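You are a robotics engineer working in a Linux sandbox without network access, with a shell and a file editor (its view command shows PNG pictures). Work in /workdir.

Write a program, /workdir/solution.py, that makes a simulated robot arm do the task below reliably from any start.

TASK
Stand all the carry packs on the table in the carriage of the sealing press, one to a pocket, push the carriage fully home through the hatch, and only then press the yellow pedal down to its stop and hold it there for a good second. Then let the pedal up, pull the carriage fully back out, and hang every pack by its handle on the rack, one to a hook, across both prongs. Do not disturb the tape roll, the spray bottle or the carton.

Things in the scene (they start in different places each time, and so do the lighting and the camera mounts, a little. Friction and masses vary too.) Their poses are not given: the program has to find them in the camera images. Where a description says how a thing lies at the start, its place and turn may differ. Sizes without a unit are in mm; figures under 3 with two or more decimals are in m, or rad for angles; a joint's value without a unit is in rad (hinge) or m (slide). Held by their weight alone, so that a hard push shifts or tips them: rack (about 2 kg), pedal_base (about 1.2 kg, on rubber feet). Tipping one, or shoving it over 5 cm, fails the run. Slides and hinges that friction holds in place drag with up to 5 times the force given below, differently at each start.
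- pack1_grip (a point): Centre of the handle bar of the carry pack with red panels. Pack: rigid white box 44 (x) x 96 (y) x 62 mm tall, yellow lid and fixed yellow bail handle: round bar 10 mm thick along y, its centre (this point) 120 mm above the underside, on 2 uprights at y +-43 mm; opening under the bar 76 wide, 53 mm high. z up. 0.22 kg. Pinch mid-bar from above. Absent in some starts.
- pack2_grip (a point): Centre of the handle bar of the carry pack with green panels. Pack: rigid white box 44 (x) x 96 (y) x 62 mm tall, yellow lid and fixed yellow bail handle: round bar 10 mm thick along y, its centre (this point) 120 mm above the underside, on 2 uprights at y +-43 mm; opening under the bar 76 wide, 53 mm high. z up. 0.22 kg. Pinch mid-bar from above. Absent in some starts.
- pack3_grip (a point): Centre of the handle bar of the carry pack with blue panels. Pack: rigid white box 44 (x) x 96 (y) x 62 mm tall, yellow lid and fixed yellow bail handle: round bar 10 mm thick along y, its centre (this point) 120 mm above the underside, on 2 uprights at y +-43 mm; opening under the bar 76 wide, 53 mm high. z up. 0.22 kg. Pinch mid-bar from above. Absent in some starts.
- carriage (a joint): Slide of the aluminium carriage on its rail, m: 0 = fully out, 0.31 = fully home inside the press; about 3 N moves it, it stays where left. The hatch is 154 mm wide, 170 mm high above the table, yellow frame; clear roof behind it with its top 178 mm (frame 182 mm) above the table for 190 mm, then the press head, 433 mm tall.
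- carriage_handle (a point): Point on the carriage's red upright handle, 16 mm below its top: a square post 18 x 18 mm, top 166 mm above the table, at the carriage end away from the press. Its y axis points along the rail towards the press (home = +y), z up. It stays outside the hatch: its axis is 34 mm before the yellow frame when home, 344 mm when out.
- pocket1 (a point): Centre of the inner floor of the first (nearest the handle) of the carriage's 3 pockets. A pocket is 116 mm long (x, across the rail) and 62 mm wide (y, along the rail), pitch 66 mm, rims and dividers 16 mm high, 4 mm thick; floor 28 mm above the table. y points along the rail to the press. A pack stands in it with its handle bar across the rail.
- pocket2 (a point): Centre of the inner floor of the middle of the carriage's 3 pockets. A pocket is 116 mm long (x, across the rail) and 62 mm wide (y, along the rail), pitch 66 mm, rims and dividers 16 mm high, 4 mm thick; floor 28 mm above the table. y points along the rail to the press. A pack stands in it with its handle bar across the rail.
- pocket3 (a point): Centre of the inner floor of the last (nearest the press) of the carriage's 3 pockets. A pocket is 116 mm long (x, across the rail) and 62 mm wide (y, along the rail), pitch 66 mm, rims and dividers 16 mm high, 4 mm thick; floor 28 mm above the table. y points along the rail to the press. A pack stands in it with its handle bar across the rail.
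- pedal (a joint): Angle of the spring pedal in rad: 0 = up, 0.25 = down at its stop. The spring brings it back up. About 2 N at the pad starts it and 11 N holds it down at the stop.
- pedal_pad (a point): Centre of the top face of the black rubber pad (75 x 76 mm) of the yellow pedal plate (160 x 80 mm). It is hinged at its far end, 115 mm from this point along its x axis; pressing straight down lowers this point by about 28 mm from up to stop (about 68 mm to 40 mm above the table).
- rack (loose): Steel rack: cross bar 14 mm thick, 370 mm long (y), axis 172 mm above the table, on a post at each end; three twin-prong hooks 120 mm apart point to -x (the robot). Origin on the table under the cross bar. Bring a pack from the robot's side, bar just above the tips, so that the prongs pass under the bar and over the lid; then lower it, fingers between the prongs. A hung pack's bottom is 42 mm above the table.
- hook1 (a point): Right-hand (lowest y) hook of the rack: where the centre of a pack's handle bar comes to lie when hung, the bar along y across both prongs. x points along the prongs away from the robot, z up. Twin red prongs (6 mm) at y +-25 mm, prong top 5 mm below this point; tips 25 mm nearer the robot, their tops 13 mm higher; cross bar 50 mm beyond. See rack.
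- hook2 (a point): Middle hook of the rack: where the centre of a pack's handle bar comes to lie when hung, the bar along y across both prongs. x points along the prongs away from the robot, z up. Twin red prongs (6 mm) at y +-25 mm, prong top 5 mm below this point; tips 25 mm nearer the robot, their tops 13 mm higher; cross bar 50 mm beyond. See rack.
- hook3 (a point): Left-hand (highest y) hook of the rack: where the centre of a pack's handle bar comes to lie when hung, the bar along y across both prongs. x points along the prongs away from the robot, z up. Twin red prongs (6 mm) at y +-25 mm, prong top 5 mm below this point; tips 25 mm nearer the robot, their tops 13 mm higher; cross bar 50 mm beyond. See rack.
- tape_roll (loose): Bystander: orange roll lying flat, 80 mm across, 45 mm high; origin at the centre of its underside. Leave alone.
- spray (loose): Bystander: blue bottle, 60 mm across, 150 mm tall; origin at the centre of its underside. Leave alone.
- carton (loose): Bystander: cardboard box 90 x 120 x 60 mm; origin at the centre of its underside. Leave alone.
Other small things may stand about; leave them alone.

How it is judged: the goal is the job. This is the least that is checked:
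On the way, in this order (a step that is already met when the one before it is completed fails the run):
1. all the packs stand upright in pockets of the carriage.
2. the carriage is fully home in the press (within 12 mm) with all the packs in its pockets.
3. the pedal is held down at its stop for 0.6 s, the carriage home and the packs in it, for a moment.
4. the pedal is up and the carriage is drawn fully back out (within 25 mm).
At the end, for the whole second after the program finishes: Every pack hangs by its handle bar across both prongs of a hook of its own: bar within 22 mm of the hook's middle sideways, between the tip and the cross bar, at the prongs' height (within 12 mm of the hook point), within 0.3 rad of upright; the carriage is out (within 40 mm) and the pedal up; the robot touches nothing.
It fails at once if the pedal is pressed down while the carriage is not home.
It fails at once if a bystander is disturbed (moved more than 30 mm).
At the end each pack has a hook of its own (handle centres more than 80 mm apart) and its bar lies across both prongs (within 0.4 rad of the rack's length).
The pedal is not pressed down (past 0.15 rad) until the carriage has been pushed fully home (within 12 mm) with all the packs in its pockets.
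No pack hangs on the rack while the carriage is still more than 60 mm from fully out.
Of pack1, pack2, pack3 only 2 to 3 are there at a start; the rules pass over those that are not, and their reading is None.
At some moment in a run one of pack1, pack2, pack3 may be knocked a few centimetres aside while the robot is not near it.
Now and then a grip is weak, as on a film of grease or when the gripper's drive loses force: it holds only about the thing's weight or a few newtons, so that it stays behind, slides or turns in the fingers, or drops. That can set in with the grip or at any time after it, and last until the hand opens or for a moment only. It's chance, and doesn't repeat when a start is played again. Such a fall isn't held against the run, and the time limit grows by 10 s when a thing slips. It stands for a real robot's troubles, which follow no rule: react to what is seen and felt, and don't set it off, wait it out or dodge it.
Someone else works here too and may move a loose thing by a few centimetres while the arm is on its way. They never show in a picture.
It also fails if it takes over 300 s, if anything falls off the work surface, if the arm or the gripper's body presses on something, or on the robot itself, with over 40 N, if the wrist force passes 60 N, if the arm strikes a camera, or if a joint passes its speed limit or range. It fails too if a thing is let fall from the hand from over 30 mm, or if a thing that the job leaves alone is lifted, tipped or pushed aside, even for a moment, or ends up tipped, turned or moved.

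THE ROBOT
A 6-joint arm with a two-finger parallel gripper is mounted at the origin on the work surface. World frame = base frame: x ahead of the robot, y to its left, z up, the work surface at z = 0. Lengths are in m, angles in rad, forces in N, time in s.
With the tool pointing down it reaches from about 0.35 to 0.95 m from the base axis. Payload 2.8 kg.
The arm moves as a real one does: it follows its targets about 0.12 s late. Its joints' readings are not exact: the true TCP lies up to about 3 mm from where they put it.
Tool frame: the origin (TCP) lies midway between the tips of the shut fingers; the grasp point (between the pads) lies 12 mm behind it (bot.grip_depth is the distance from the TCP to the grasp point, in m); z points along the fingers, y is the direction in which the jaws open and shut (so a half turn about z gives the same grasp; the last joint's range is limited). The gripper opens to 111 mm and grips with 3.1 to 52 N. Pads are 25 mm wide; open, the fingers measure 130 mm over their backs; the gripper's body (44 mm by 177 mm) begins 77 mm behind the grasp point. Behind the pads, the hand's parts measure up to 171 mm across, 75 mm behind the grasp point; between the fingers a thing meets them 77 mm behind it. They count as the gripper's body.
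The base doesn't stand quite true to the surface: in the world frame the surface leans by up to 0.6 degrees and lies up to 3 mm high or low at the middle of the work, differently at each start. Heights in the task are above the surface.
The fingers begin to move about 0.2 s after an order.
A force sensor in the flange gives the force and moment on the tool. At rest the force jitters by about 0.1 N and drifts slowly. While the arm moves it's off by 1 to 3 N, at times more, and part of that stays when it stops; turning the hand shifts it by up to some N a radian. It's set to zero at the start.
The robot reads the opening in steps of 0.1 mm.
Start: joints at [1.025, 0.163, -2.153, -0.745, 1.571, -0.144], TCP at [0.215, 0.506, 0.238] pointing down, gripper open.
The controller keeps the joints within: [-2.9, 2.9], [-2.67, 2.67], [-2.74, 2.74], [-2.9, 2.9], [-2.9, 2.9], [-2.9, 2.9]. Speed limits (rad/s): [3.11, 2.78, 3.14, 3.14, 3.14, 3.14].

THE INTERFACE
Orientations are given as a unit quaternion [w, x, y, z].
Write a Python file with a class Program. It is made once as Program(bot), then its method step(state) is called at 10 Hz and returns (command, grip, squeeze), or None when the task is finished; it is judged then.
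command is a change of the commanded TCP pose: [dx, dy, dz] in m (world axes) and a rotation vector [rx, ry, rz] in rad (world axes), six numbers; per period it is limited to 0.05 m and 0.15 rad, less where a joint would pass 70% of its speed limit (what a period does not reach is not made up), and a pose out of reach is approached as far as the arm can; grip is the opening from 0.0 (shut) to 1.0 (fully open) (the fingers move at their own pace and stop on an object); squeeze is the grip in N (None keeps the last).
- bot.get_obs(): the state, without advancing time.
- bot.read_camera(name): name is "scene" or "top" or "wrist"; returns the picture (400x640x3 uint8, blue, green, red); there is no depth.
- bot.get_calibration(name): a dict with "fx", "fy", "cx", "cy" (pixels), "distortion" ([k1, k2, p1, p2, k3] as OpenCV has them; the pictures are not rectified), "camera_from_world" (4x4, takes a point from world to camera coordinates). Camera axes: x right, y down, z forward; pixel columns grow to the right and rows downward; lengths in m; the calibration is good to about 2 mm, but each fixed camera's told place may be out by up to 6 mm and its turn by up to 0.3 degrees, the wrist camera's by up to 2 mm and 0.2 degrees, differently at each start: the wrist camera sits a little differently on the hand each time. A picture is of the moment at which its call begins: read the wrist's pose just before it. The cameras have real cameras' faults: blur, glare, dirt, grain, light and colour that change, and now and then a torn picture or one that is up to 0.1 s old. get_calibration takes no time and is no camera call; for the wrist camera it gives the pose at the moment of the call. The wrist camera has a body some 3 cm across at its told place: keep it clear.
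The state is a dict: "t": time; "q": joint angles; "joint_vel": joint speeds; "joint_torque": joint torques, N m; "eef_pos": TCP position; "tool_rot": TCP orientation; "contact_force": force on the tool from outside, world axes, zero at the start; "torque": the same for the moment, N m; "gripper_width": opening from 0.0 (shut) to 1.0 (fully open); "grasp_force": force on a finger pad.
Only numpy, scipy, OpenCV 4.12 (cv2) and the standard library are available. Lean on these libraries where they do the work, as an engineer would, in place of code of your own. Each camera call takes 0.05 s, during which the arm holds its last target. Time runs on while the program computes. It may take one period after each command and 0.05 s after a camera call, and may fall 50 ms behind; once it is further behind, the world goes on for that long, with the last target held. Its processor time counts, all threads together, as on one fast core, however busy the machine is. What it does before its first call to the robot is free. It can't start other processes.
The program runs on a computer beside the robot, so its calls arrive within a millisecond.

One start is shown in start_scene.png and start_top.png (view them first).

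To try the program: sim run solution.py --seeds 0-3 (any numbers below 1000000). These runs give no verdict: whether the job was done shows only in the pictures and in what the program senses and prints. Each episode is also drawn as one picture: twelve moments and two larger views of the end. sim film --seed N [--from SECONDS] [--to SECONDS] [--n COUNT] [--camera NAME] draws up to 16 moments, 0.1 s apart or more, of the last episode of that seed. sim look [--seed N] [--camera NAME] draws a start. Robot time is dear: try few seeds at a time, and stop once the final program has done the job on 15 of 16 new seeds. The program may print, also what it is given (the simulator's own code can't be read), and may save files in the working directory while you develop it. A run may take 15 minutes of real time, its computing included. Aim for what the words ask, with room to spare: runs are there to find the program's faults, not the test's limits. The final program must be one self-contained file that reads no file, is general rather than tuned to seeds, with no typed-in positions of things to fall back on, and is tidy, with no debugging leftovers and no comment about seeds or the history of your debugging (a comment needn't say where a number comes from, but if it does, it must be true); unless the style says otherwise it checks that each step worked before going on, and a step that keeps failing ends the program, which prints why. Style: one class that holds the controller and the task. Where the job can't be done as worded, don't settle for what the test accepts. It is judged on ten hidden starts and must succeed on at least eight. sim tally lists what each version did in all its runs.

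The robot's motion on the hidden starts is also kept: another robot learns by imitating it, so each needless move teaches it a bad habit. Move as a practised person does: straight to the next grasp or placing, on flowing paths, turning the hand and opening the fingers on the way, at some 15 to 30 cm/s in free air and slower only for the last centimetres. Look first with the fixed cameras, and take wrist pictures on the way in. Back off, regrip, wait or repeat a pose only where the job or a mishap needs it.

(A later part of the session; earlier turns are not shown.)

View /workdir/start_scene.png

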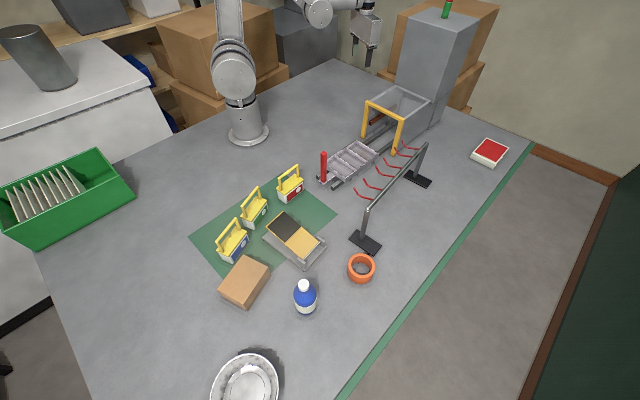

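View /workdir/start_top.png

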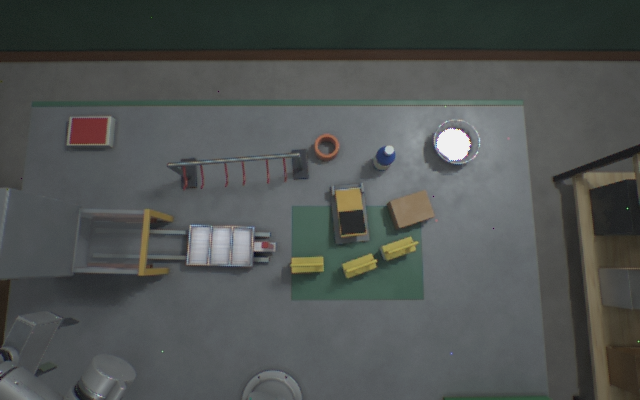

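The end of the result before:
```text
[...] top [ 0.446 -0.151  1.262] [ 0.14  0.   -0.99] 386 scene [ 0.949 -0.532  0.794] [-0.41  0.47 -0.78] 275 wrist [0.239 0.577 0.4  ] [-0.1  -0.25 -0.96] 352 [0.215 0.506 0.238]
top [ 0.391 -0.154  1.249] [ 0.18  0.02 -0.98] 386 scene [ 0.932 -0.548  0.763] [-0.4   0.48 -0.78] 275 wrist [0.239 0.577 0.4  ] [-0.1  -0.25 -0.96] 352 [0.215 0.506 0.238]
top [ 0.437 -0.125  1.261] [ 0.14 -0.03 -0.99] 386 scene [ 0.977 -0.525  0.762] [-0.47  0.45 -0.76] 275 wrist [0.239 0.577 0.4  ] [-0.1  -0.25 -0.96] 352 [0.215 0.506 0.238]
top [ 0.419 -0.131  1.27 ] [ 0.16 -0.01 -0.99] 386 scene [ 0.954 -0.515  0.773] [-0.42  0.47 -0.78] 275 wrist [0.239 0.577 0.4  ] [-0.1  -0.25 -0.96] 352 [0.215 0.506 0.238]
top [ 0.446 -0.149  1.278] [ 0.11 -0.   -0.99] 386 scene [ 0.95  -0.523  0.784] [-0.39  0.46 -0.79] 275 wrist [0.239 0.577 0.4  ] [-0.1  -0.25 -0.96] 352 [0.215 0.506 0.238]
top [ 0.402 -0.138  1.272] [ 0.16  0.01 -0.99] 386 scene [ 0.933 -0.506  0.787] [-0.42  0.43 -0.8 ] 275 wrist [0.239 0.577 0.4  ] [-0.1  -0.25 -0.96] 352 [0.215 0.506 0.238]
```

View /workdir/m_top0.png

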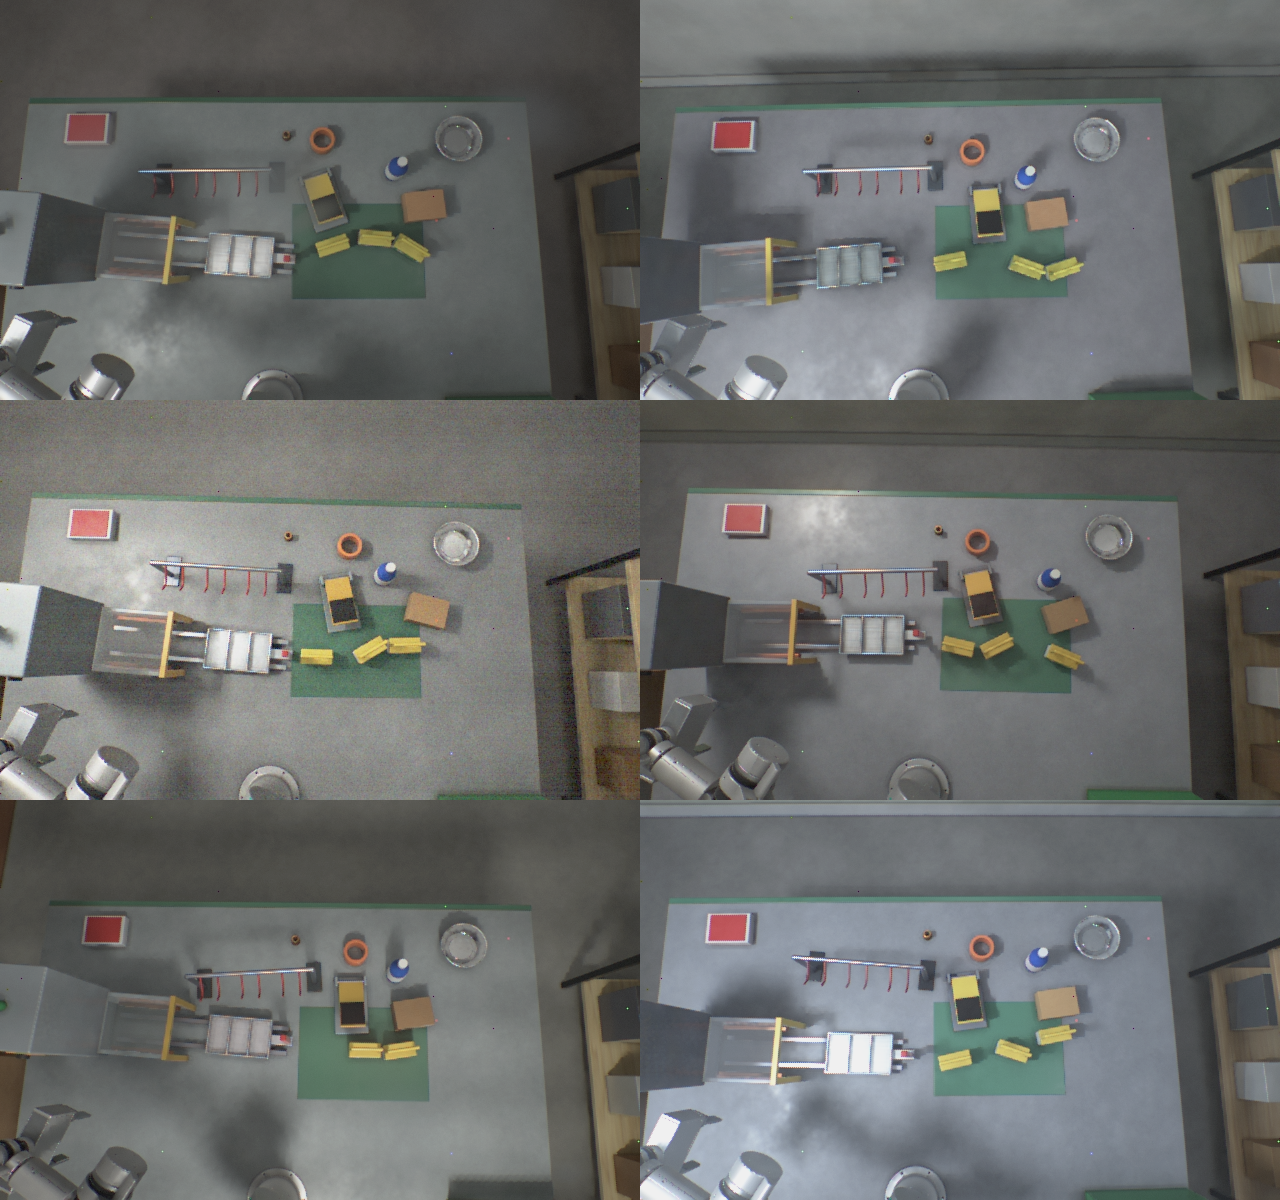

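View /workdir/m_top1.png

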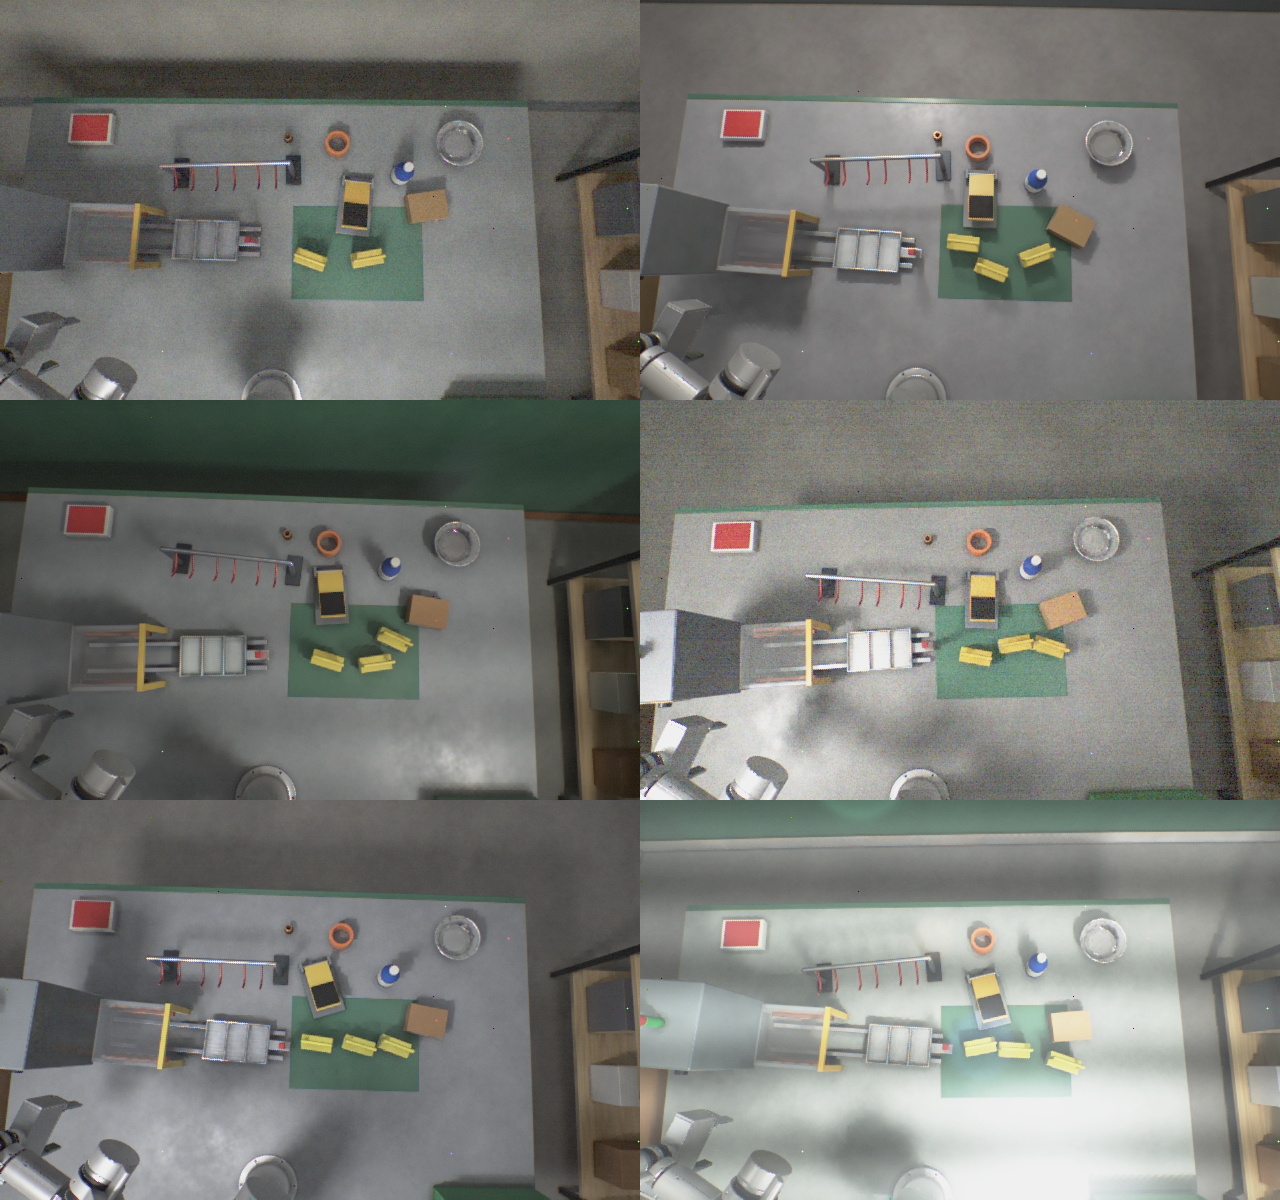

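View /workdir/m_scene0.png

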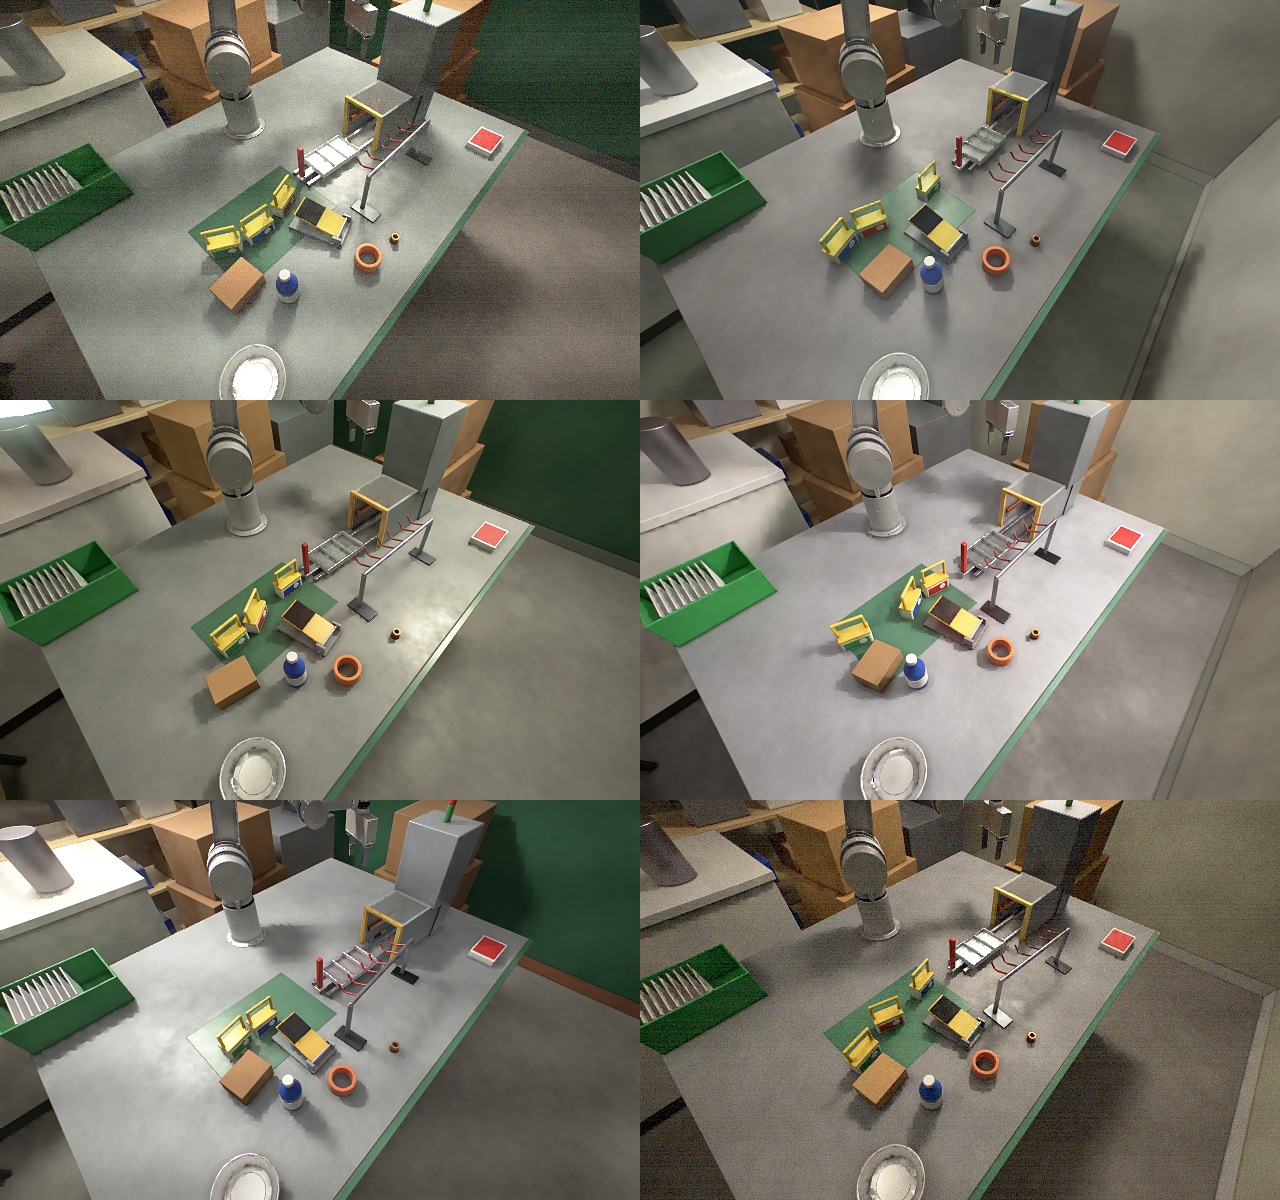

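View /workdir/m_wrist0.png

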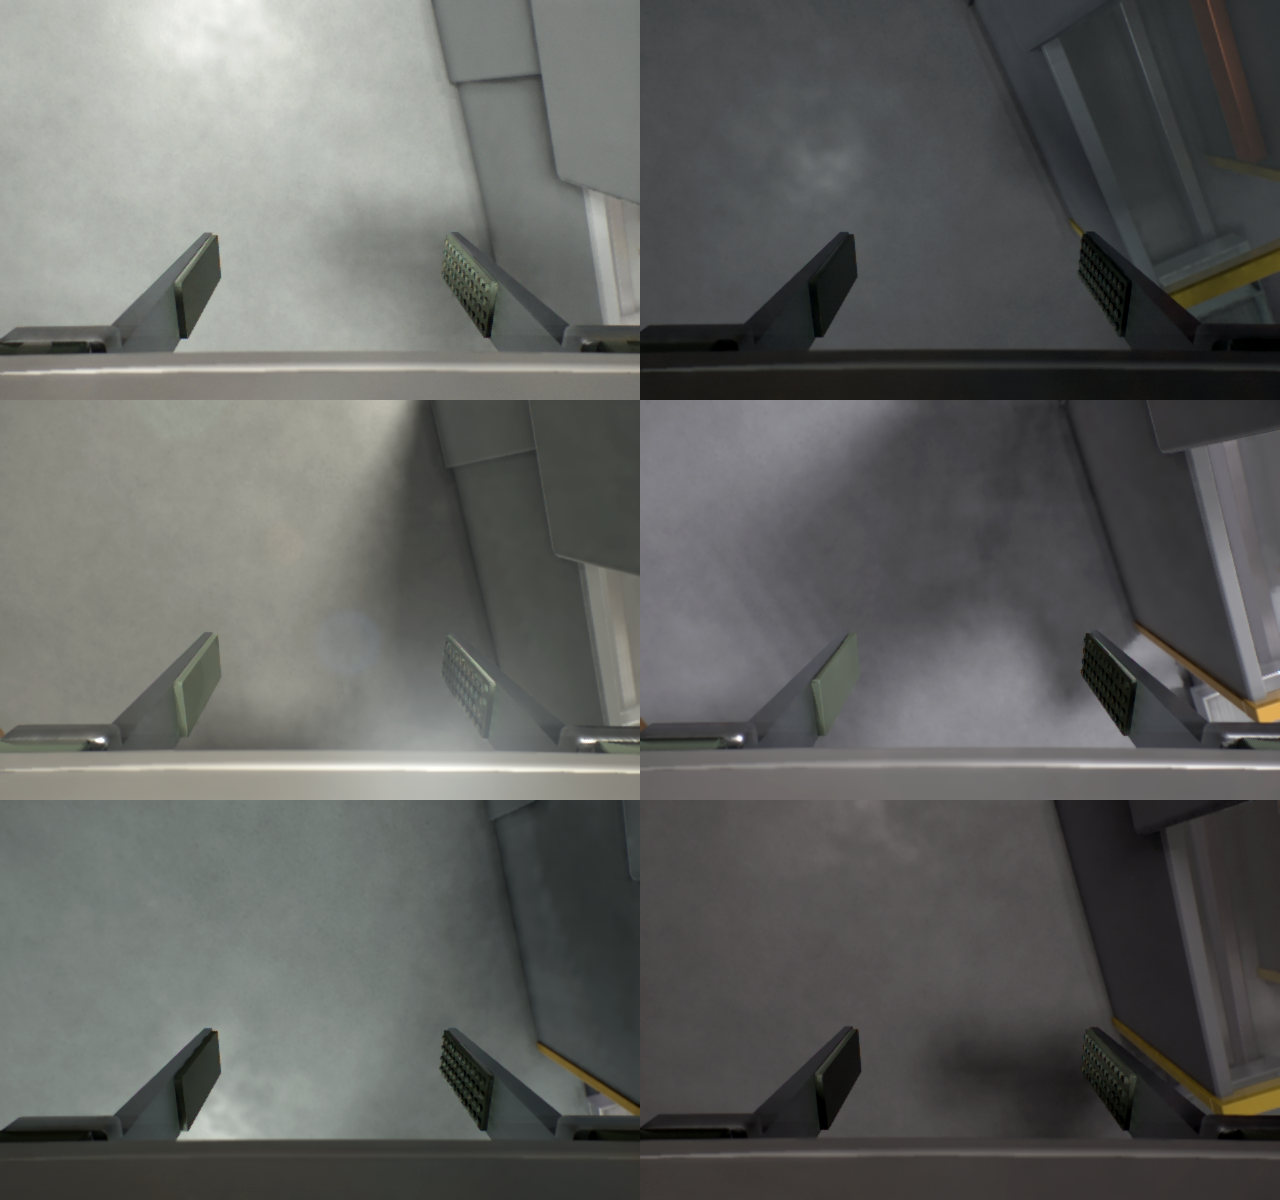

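```bash
cd /workdir; cat > z.py <<'E'
import pickle,cv2,numpy as np
from scipy.spatial.transform import Rotation as R
np.set_printoptions(precision=4,suppress=True)
D=[pickle.load(open(f'data/g{i}.pkl','rb')) for i in range(12)]
def up(im,x0,y0,x1,y1,k): return cv2.resize(im[y0:y1,x0:x1],None,fx=k,fy=k,interpolation=cv2.INTER_CUBIC)
cv2.imwrite('a.png',np.vstack([up(D[i]['top'][0],120,130,450,300,4) for i in (3,9)]))
cv2.imwrite('b.png',np.vstack([up(D[i]['scene'][0],170,70,470,290,4) for i in (3,)]))
for d in D[:4]:
    st=d['st'];T=np.eye(4);T[:3,:3]=R.from_quat(st['tool_rot'],scalar_first=True).as_matrix();T[:3,3]=st['eef_pos']
    print(np.linalg.inv(T)@np.linalg.inv(d['wrist_cal']['camera_from_world']))
print(T)
E
python3 z.py
```

View /workdir/a.png

View /workdir/b.png

```text
[[ 0.0014 -0.9635 -0.2676  0.0749]
 [ 1.      0.0011  0.0011 -0.0052]
 [-0.0007 -0.2676  0.9635 -0.1627]
 [ 0.      0.      0.      1.    ]]
[[ 0.0014 -0.9635 -0.2676  0.0749]
 [ 1.      0.0011  0.0011 -0.0052]
 [-0.0007 -0.2676  0.9635 -0.1627]
 [ 0.      0.      0.      1.    ]]
[[ 0.0014 -0.9635 -0.2676  0.0749]
 [ 1.      0.0011  0.0011 -0.0052]
 [-0.0007 -0.2676  0.9635 -0.1627]
 [ 0.      0.      0.      1.    ]]
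[[ 0.0014 -0.9635 -0.2676  0.0749]
 [ 1.      0.0011  0.0011 -0.0052]
 [-0.0007 -0.2676  0.9635 -0.1627]
 [ 0.      0.      0.      1.    ]]
[[ 0.3911  0.9204 -0.0009  0.2149]
 [ 0.9204 -0.3911 -0.0014  0.5058]
 [-0.0016 -0.0003 -1.      0.2378]
 [ 0.      0.      0.      1.    ]]
```

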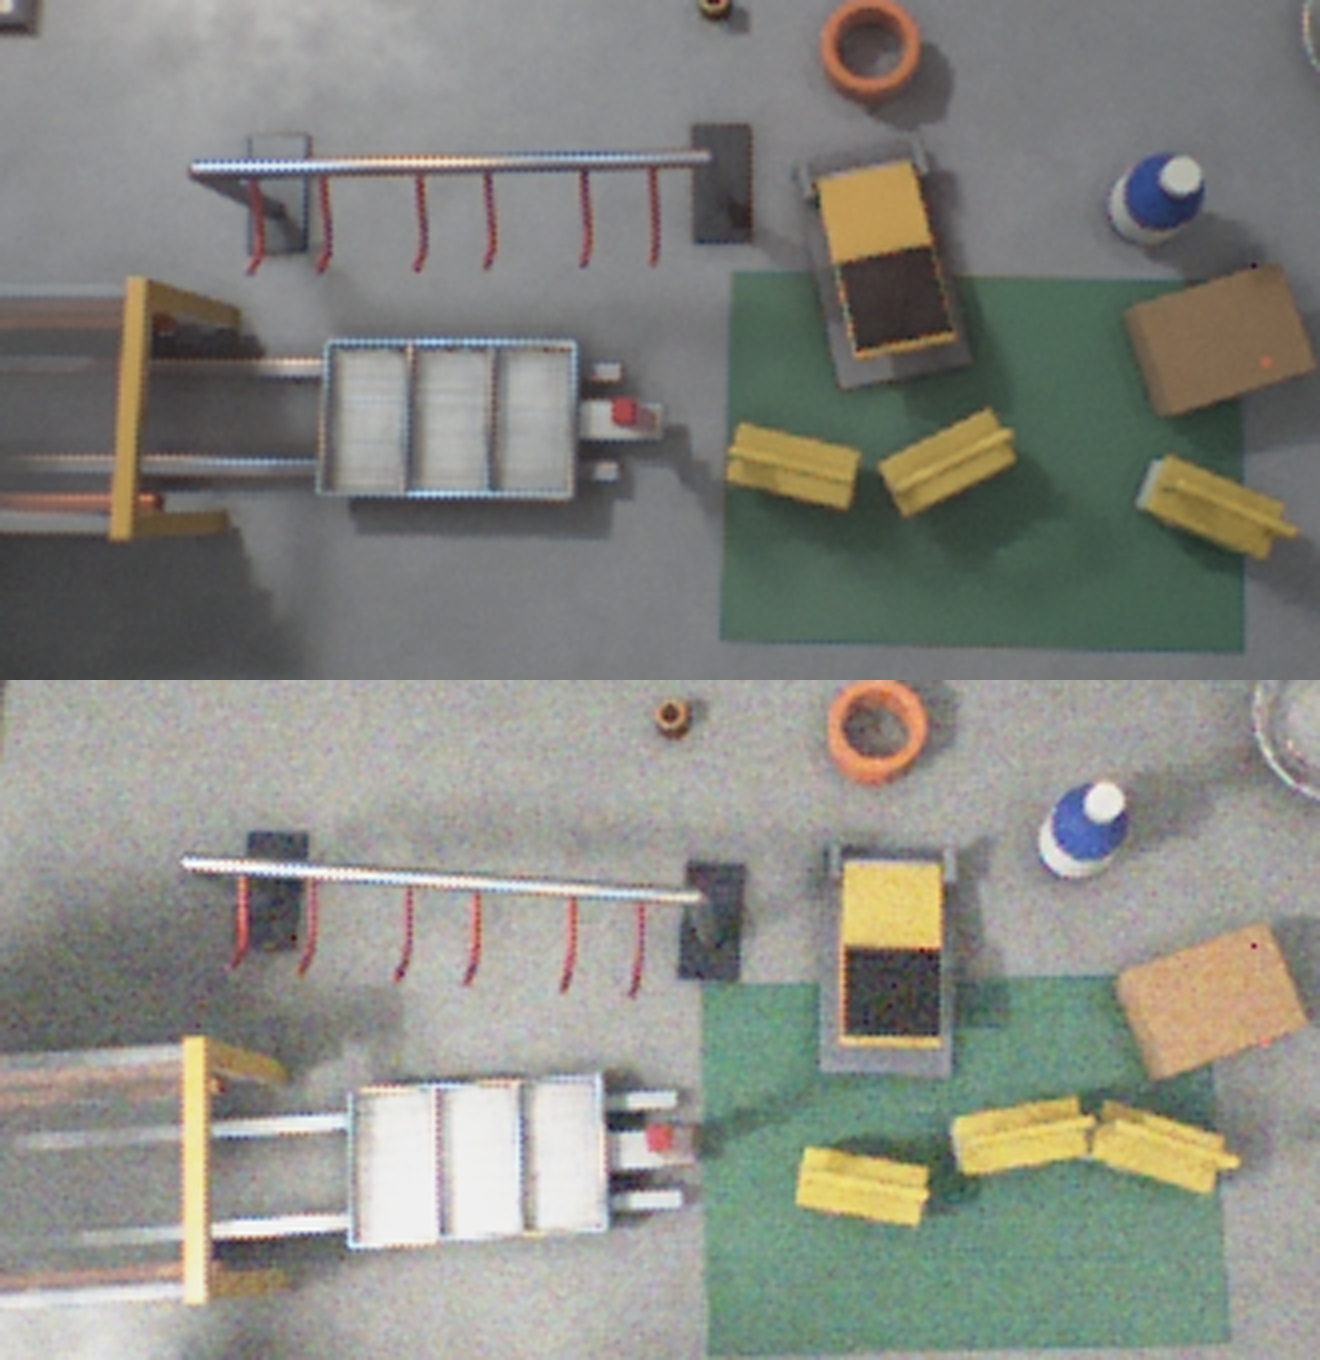

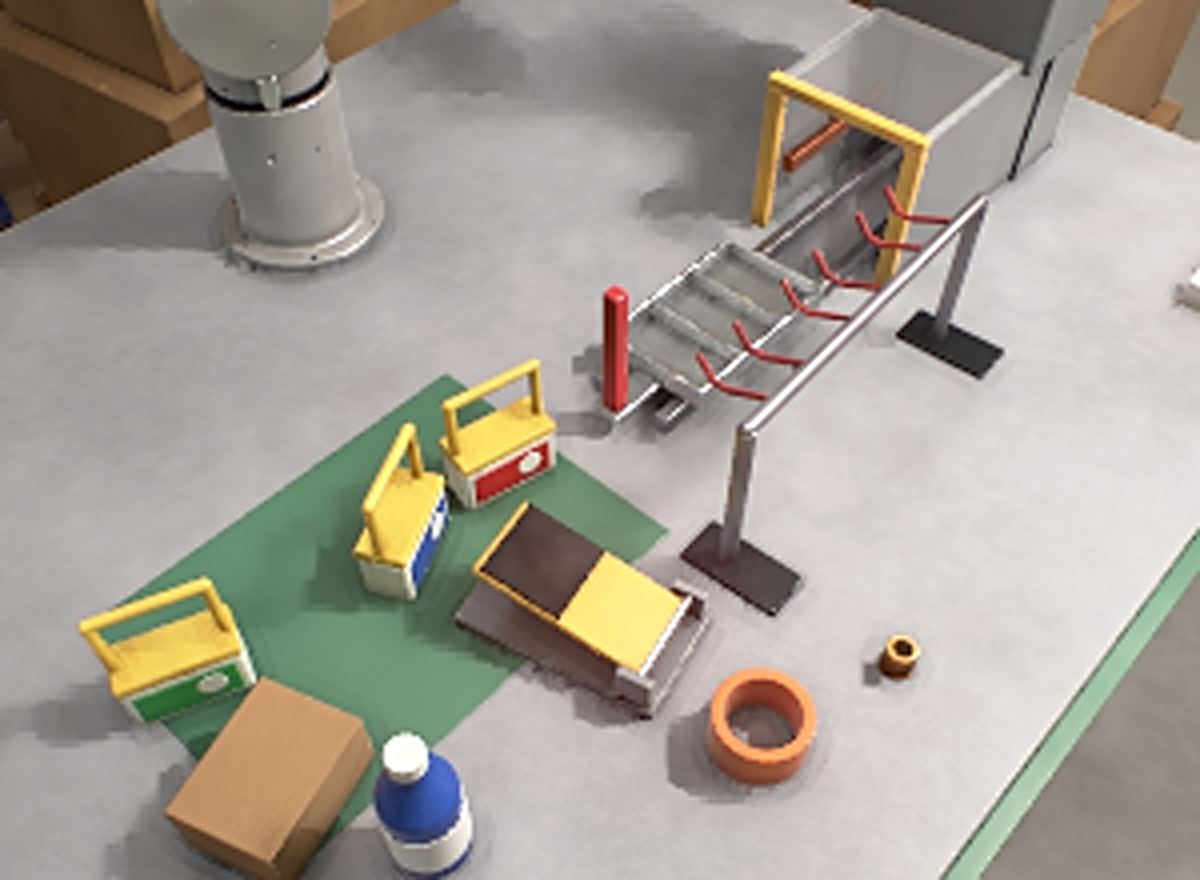

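```bash
cd /workdir; cat > explore.py <<'E'
import numpy as np, cv2, pickle, os
from scipy.spatial.transform import Rotation as R
def rot(yaw): return R.from_euler('z',yaw)*R.from_euler('x',np.pi)
class Program:
    def __init__(s,bot):
        s.bot=bot; s.g=s.run(); s.log=[]; s.pics=[]
    def step(s,st):
        s.st=st
        return next(s.g,None)
    def go(s,p,yaw,grip=.35):
        p=np.array(p); n=int(max(np.linalg.norm(p-s.p)/.02,abs(yaw-s.yaw)/.08,4))
        d=p-s.p; r=(rot(yaw)*s.R.inv()).as_rotvec()
        w=np.sin(np.pi*(np.arange(n)+.5)/n); w/=w.sum()
        for k in list(w)+[0]*4:
            s.p=s.p+d*k; s.R=R.from_rotvec(r*k)*s.R
            yield np.r_[d*k,r*k],grip,20
            s.log.append((s.p.copy(),s.st))
        s.yaw=yaw
        st=s.bot.get_obs(); c=s.bot.get_calibration('wrist'); s.pics.append((st,c,s.bot.read_camera('wrist')))
        print(st['t'],(st['eef_pos']-s.p).round(4),(R.from_quat(st['tool_rot'],scalar_first=True)*s.R.inv()).as_rotvec().round(4),st['contact_force'].round(1),st['q'].round(2))
    def run(s):
        s.p=s.st['eef_pos'].copy(); s.R=R.from_quat(s.st['tool_rot'],scalar_first=True); s.yaw=1.17
        for p,y in [((.36,.25,.28),0),((.47,.25,.23),0),((.46,.12,.2),0),((.46,.0,.22),0),((.54,.05,.27),-1.57),((.56,.2,.24),-1.57),((.56,.12,.22),1.57),((.58,-.18,.17),0),((.44,-.15,.22),1.57),((.44,-.25,.16),1.57)]:
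            yield from s.go(p,y)
        pickle.dump((s.log,s.pics),open('data/ex.pkl','wb'))
E
sim run explore.py --seeds 3; python3 -c "
import pickle,cv2,numpy as np
log,pics=pickle.load(open('data/ex.pkl','rb'))
im=[p[2] for p in pics]
cv2.imwrite('a.png',np.vstack([np.hstack(im[i:i+2]) for i in range(0,10,2)]))
for p,st in log[:40]: print(round(st['t'],2),p.round(4),st['eef_pos'].round(4),st['contact_force'].round(1),round(st['gripper_width'],3))
"
```

View /workdir/a.png

```text
seed 3: ran (19.8 s)
  peaks (forces smoothed over 0.04 s; joint_speed as a share of its limit): {'wrist_N': 1.7, 'joint_speed': 0.44}; upsets: ['pack1 was moved 25 mm at 4.1 s']
  printed:
    1.8 [0.0004 0.0011 0.0011] [ 0.001  -0.0022  0.0009] [-0.5 -2.1 -0.8] [ 0.43 -0.19 -2.35 -0.59  1.57  0.43]
    2.85 [-0.0012 -0.0002 -0.001 ] [-0.0017  0.0026 -0.0008] [ 0.6 -2.6 -0.7] [ 0.34  0.14 -2.21 -0.78  1.57  0.34]
    3.9 [ 0.0012 -0.      0.0019] [-0.0004 -0.0044 -0.0008] [ 0.  -1.8 -0.8] [ 0.09  0.09 -2.4  -0.92  1.57  0.09]
    4.95 [-0.0012  0.0007 -0.0008] [-0.0006  0.0008  0.0007] [-0.6 -1.7 -0.8] [-0.17  0.   -2.42 -0.84  1.57 -0.17]
    7.3 [0.0002 0.     0.001 ] [-0.0008 -0.0005 -0.0006] [-1.8 -3.6 -1. ] [-0.05  0.09 -2.12 -0.64  1.57  1.52]
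    8.45 [-0.0005  0.0009 -0.0011] [-0.0017  0.0042  0.0009] [-2.  -3.5 -1.3] [ 0.21  0.26 -2.03 -0.71  1.57  1.78]
    12.8 [0.0005 0.0004 0.0011] [ 0.0011 -0.0012  0.0001] [-0.9  0.2 -0.9] [ 0.07  0.25 -2.11 -0.79  1.57 -1.5 ]
    15.15 [-0.0001  0.0005  0.0009] [ 0.0006 -0.002  -0.0002] [-0.  -2.3 -0.7] [-0.43  0.41 -2.07 -0.91  1.57 -0.43]
    17.5 [0.001  0.     0.0007] [ 0.0009 -0.0012 -0.0001] [-0.7  0.2 -0.7] [-0.5   0.01 -2.4  -0.84  1.57 -2.07]
    18.45 [-0.0013  0.0008 -0.0009] [ 0.0043  0.0032 -0.0013] [-0.3 -0.4 -1.3] [-0.67  0.27 -2.37 -1.06  1.57 -2.24]
seed 3 drawn, picture: /workdir/pics/film_25_3.png
1 run
0.1 [0.2167 0.5026 0.2384] [0.2149 0.5058 0.2378] [-0.1 -0.  -0.1] 1.001
0.2 [0.222  0.4931 0.2399] [0.2159 0.5045 0.238 ] [-0.7  0.4  0.7] 1.001
0.3 [0.2307 0.4779 0.2424] [0.2209 0.4956 0.2387] [-1.2  0.9 -2.4] 0.932
0.4 [0.2422 0.4577 0.2458] [0.2299 0.4813 0.2424] [-0.6  0.4 -0.8] 0.825
0.5 [0.2559 0.4334 0.2498] [0.2412 0.4618 0.2463] [-1.3 -1.6 -0.5] 0.715
0.6 [0.2713 0.4064 0.2542] [0.2548 0.4383 0.2505] [-0.6  0.7 -0.6] 0.605
0.7 [0.2874 0.3779 0.2589] [0.2701 0.4118 0.2552] [ 0.7  0.2 -0.5] 0.494
0.8 [0.3036 0.3494 0.2636] [0.2863 0.3837 0.2604] [ 0.3 -0.4 -1.9] 0.387
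0.9 [0.3189 0.3224 0.2681] [0.3026 0.3555 0.2655] [ 0.6  0.1 -1.9] 0.354
1.0 [0.3327 0.2982 0.2721] [0.3181 0.3284 0.2703] [ 0.  -1.3 -1.2] 0.35
1.1 [0.3442 0.2779 0.2754] [0.3322 0.3038 0.2746] [ 0.9 -1.5 -1. ] 0.35
1.2 [0.3528 0.2627 0.2779] [0.344  0.283  0.2781] [-0.2 -2.4 -1.5] 0.35
1.3 [0.3582 0.2532 0.2795] [0.353  0.267  0.2806] [ 0.7 -2.1 -0.9] 0.35
1.4 [0.36 0.25 0.28] [0.3585 0.2565 0.2818] [ 1.  -2.7 -0.7] 0.35
1.5 [0.36 0.25 0.28] [0.3605 0.2519 0.2816] [-0.2 -2.8 -1.1] 0.35
1.6 [0.36 0.25 0.28] [0.3606 0.2512 0.2813] [-0.4 -2.4 -0.6] 0.35
1.7 [0.36 0.25 0.28] [0.3605 0.2511 0.2811] [-0.5 -2.  -0.7] 0.35
1.8 [0.36 0.25 0.28] [0.3604 0.2511 0.2811] [-0.5 -2.1 -0.8] 0.35
1.95 [0.3674 0.25   0.2767] [0.3601 0.2506 0.2805] [-0.1 -2.6 -0.4] 0.35
2.05 [0.3875 0.25   0.2675] [0.3643 0.2492 0.2774] [-1.9 -2.5 -1.2] 0.35
2.15 [0.415 0.25  0.255] [0.3814 0.2491 0.2703] [-1.4 -2.3  0.7] 0.35
2.25 [0.4425 0.25   0.2425] [0.407  0.2492 0.2577] [ 0.5 -2.3 -0.3] 0.35
2.35 [0.4626 0.25   0.2333] [0.4329 0.2487 0.2424] [ 1.1 -1.2 -1.1] 0.35
2.45 [0.47 0.25 0.23] [0.4526 0.2481 0.2297] [ 1.  -2.4 -1.5] 0.35
2.55 [0.47 0.25 0.23] [0.4621 0.2479 0.2238] [ 0.3 -2.5 -1.1] 0.35
2.65 [0.47 0.25 0.23] [0.4663 0.2489 0.2264] [ 0.  -2.2 -1.5] 0.35
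2.75 [0.47 0.25 0.23] [0.468  0.2495 0.2281] [-0.1 -2.4 -1.6] 0.35
2.85 [0.47 0.25 0.23] [0.4688 0.2498 0.229 ] [ 0.6 -2.6 -0.7] 0.35
3.0 [0.4693 0.2413 0.228 ] [0.47   0.2496 0.2301] [-0.4 -2.1 -1.7] 0.35
3.1 [0.4675 0.2175 0.2225] [0.4727 0.2427 0.2315] [-0.1 -1.   0.3] 0.35
3.2 [0.465 0.185 0.215] [0.4705 0.221  0.2258] [ 0.6 -0.9 -0.5] 0.35
3.3 [0.4625 0.1525 0.2075] [0.4684 0.1903 0.2191] [ 0.8 -2.3 -1. ] 0.35
3.4 [0.4607 0.1287 0.202 ] [0.4662 0.1584 0.2125] [-0.6 -3.5 -1. ] 0.35
3.5 [0.46 0.12 0.2 ] [0.4644 0.1337 0.207 ] [ 0.1 -4.1 -1.3] 0.35
3.6 [0.46 0.12 0.2 ] [0.4632 0.1218 0.2039] [ 0.  -2.6 -1. ] 0.35
3.7 [0.46 0.12 0.2 ] [0.4622 0.1201 0.2028] [-0.5 -2.3 -1.4] 0.35
3.8 [0.46 0.12 0.2 ] [0.4617 0.12   0.2023] [ 0.1 -1.8 -1. ] 0.35
3.9 [0.46 0.12 0.2 ] [0.4612 0.12   0.2019] [ 0.  -1.8 -0.8] 0.35
4.05 [0.46   0.112  0.2013] [0.4607 0.1197 0.2014] [-0.2 -1.3 -0.6] 0.35
4.15 [0.46  0.09  0.205] [0.4609 0.113  0.2017] [ 0.4 -0.8 -2.1] 0.35
```

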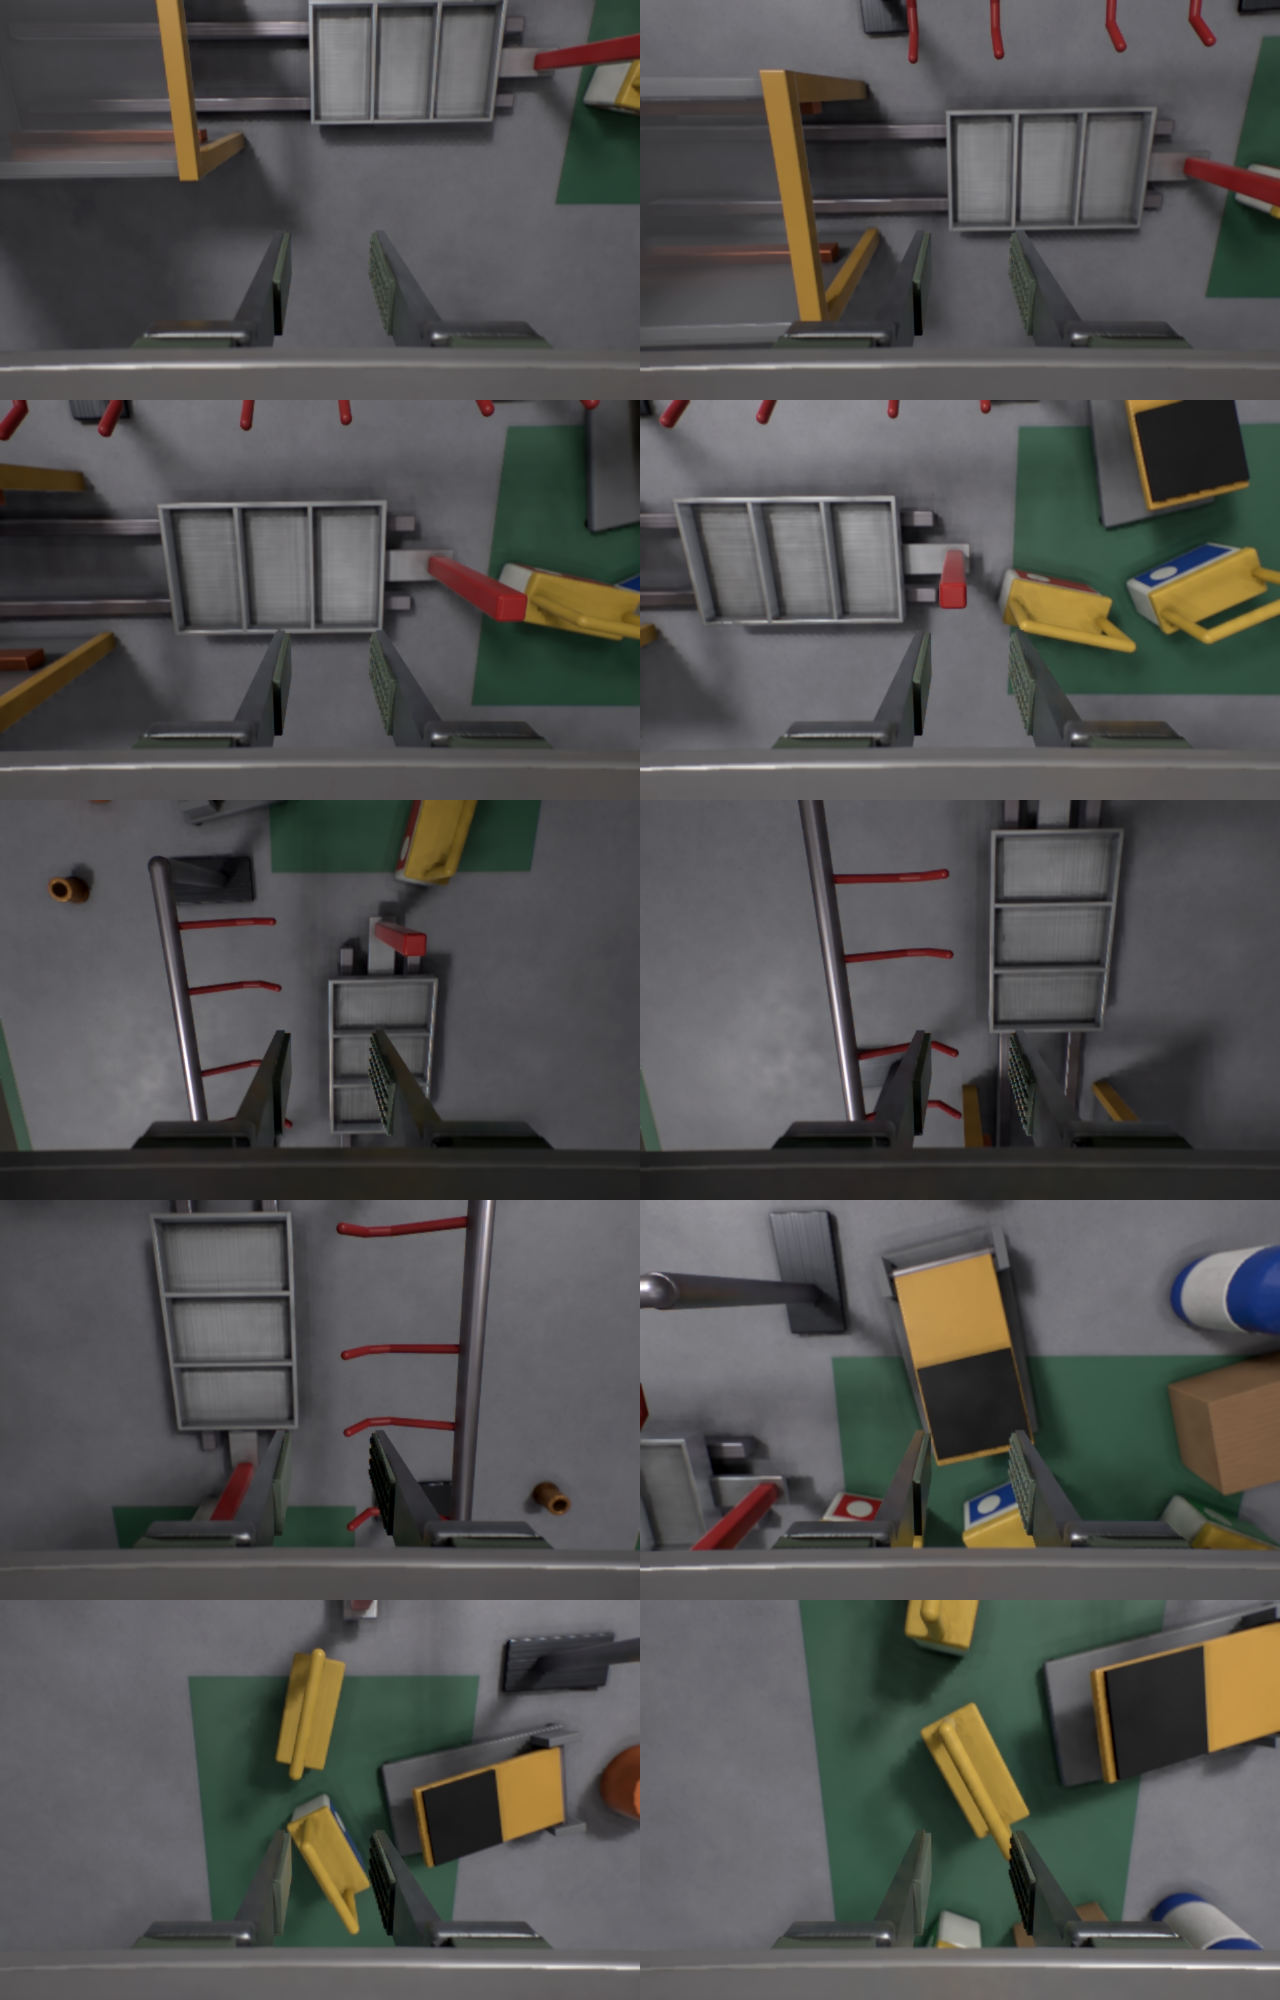

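```bash
cd /workdir; cat > tri.py <<'E'
import pickle,cv2,numpy as np
np.set_printoptions(precision=4,suppress=True)
log,pics=pickle.load(open('data/ex.pkl','rb'))
def ray(i,u,v):
    c=pics[i][1];K=np.array([[c['fx'],0,c['cx']],[0,c['fy'],c['cy']],[0,0,1]]);T=np.linalg.inv(c['camera_from_world'])
    n=cv2.undistortPoints(np.array([[[u-640*(i%2),v-400*(i//2)]]],float),K,c['distortion'])[0,0]
    d=T[:3,:3]@np.r_[n,1];return T[:3,3],d/np.linalg.norm(d)
def at(i,u,v,z):
    o,d=ray(i,u,v);return o+d*(z-o[2])/d[2]
def tri(*L):
    A=0;b=0
    for l in L:
        o,d=ray(*l);M=np.eye(3)-np.outer(d,d);A=A+M;b=b+M@o
    return np.linalg.solve(A,b)
print('rim',[at(2,*p,.044) for p in [(159,506),(386,501),(386,632),(175,634)]])
print('rim',[at(3,*p,.044) for p in [(675,500),(895,496),(904,621),(703,623)]])
print('rimtri',tri((2,386,501),(3,895,496),(1,1156,108),(4,329,981)))
print('post',tri((2,511,607),(3,953,595),(4,416,944)))
print('postfoot',tri((2,437,563),(3,953,553),(1,1190,166)))
print('frame',[at(1,*p,.182) for p in [(761,70),(784,70),(800,320),(822,320)]],[at(0,*p,.182) for p in [(180,180),(198,180)]])
print('tip',tri((4,277,987),(5,944,874),(6,347,1432),(1,1120,46)), 'root',tri((4,189,992),(5,835,879),(6,455,1426)),'knee',tri((4,259,985),(5,915,878),(6,376,1422)))
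print('pedal',[tri(a,b) for a,b in [((7,895,1274),(8,560,1749)),((7,917,1367),(8,492,1770)),((7,1010,1347),(8,501,1841)),((7,938,1464),(8,413,1791)),((7,1034,1442),(8,428,1866))]])
im=pics[9][2]; im2=pics[8][2]
cv2.imwrite('a.png',np.vstack([cv2.resize(im[:300,240:640],None,fx=3,fy=3,interpolation=cv2.INTER_CUBIC),cv2.resize(pics[3][2][50:300,240:640],None,fx=3,fy=3,interpolation=cv2.INTER_CUBIC)]))
E
python3 tri.py
```

View /workdir/a.png

```text
rim [array([0.5282, 0.2655, 0.044 ]), array([0.5329, 0.0661, 0.044 ]), array([0.4099, 0.0599, 0.044 ]), array([0.408 , 0.2645, 0.044 ])]
rim [array([0.5286, 0.2646, 0.044 ]), array([0.5337, 0.0648, 0.044 ]), array([0.4116, 0.0614, 0.044 ]), array([0.4094, 0.2628, 0.044 ])]
rimtri [0.5331 0.0662 0.0432]
post [0.4718 0.0099 0.162 ]
postfoot [0.4748 0.0114 0.0247]
frame [array([0.5572, 0.3649, 0.182 ]), array([0.5573, 0.3523, 0.182 ]), array([0.3967, 0.3628, 0.182 ]), array([0.3966, 0.348 , 0.182 ])] [array([0.3739, 0.3619, 0.182 ]), array([0.3739, 0.3483, 0.182 ])]
tip [0.5864 0.0865 0.0374] root [0.6827 0.0879 0.0646] knee [0.611  0.0851 0.0456]
pedal [array([ 0.6716, -0.1243,  0.0376]), array([ 0.6001, -0.1414,  0.0549]), array([ 0.6169, -0.2141,  0.0566]), array([ 0.5226, -0.1579,  0.0707]), array([ 0.5424, -0.2345,  0.0703])]
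```

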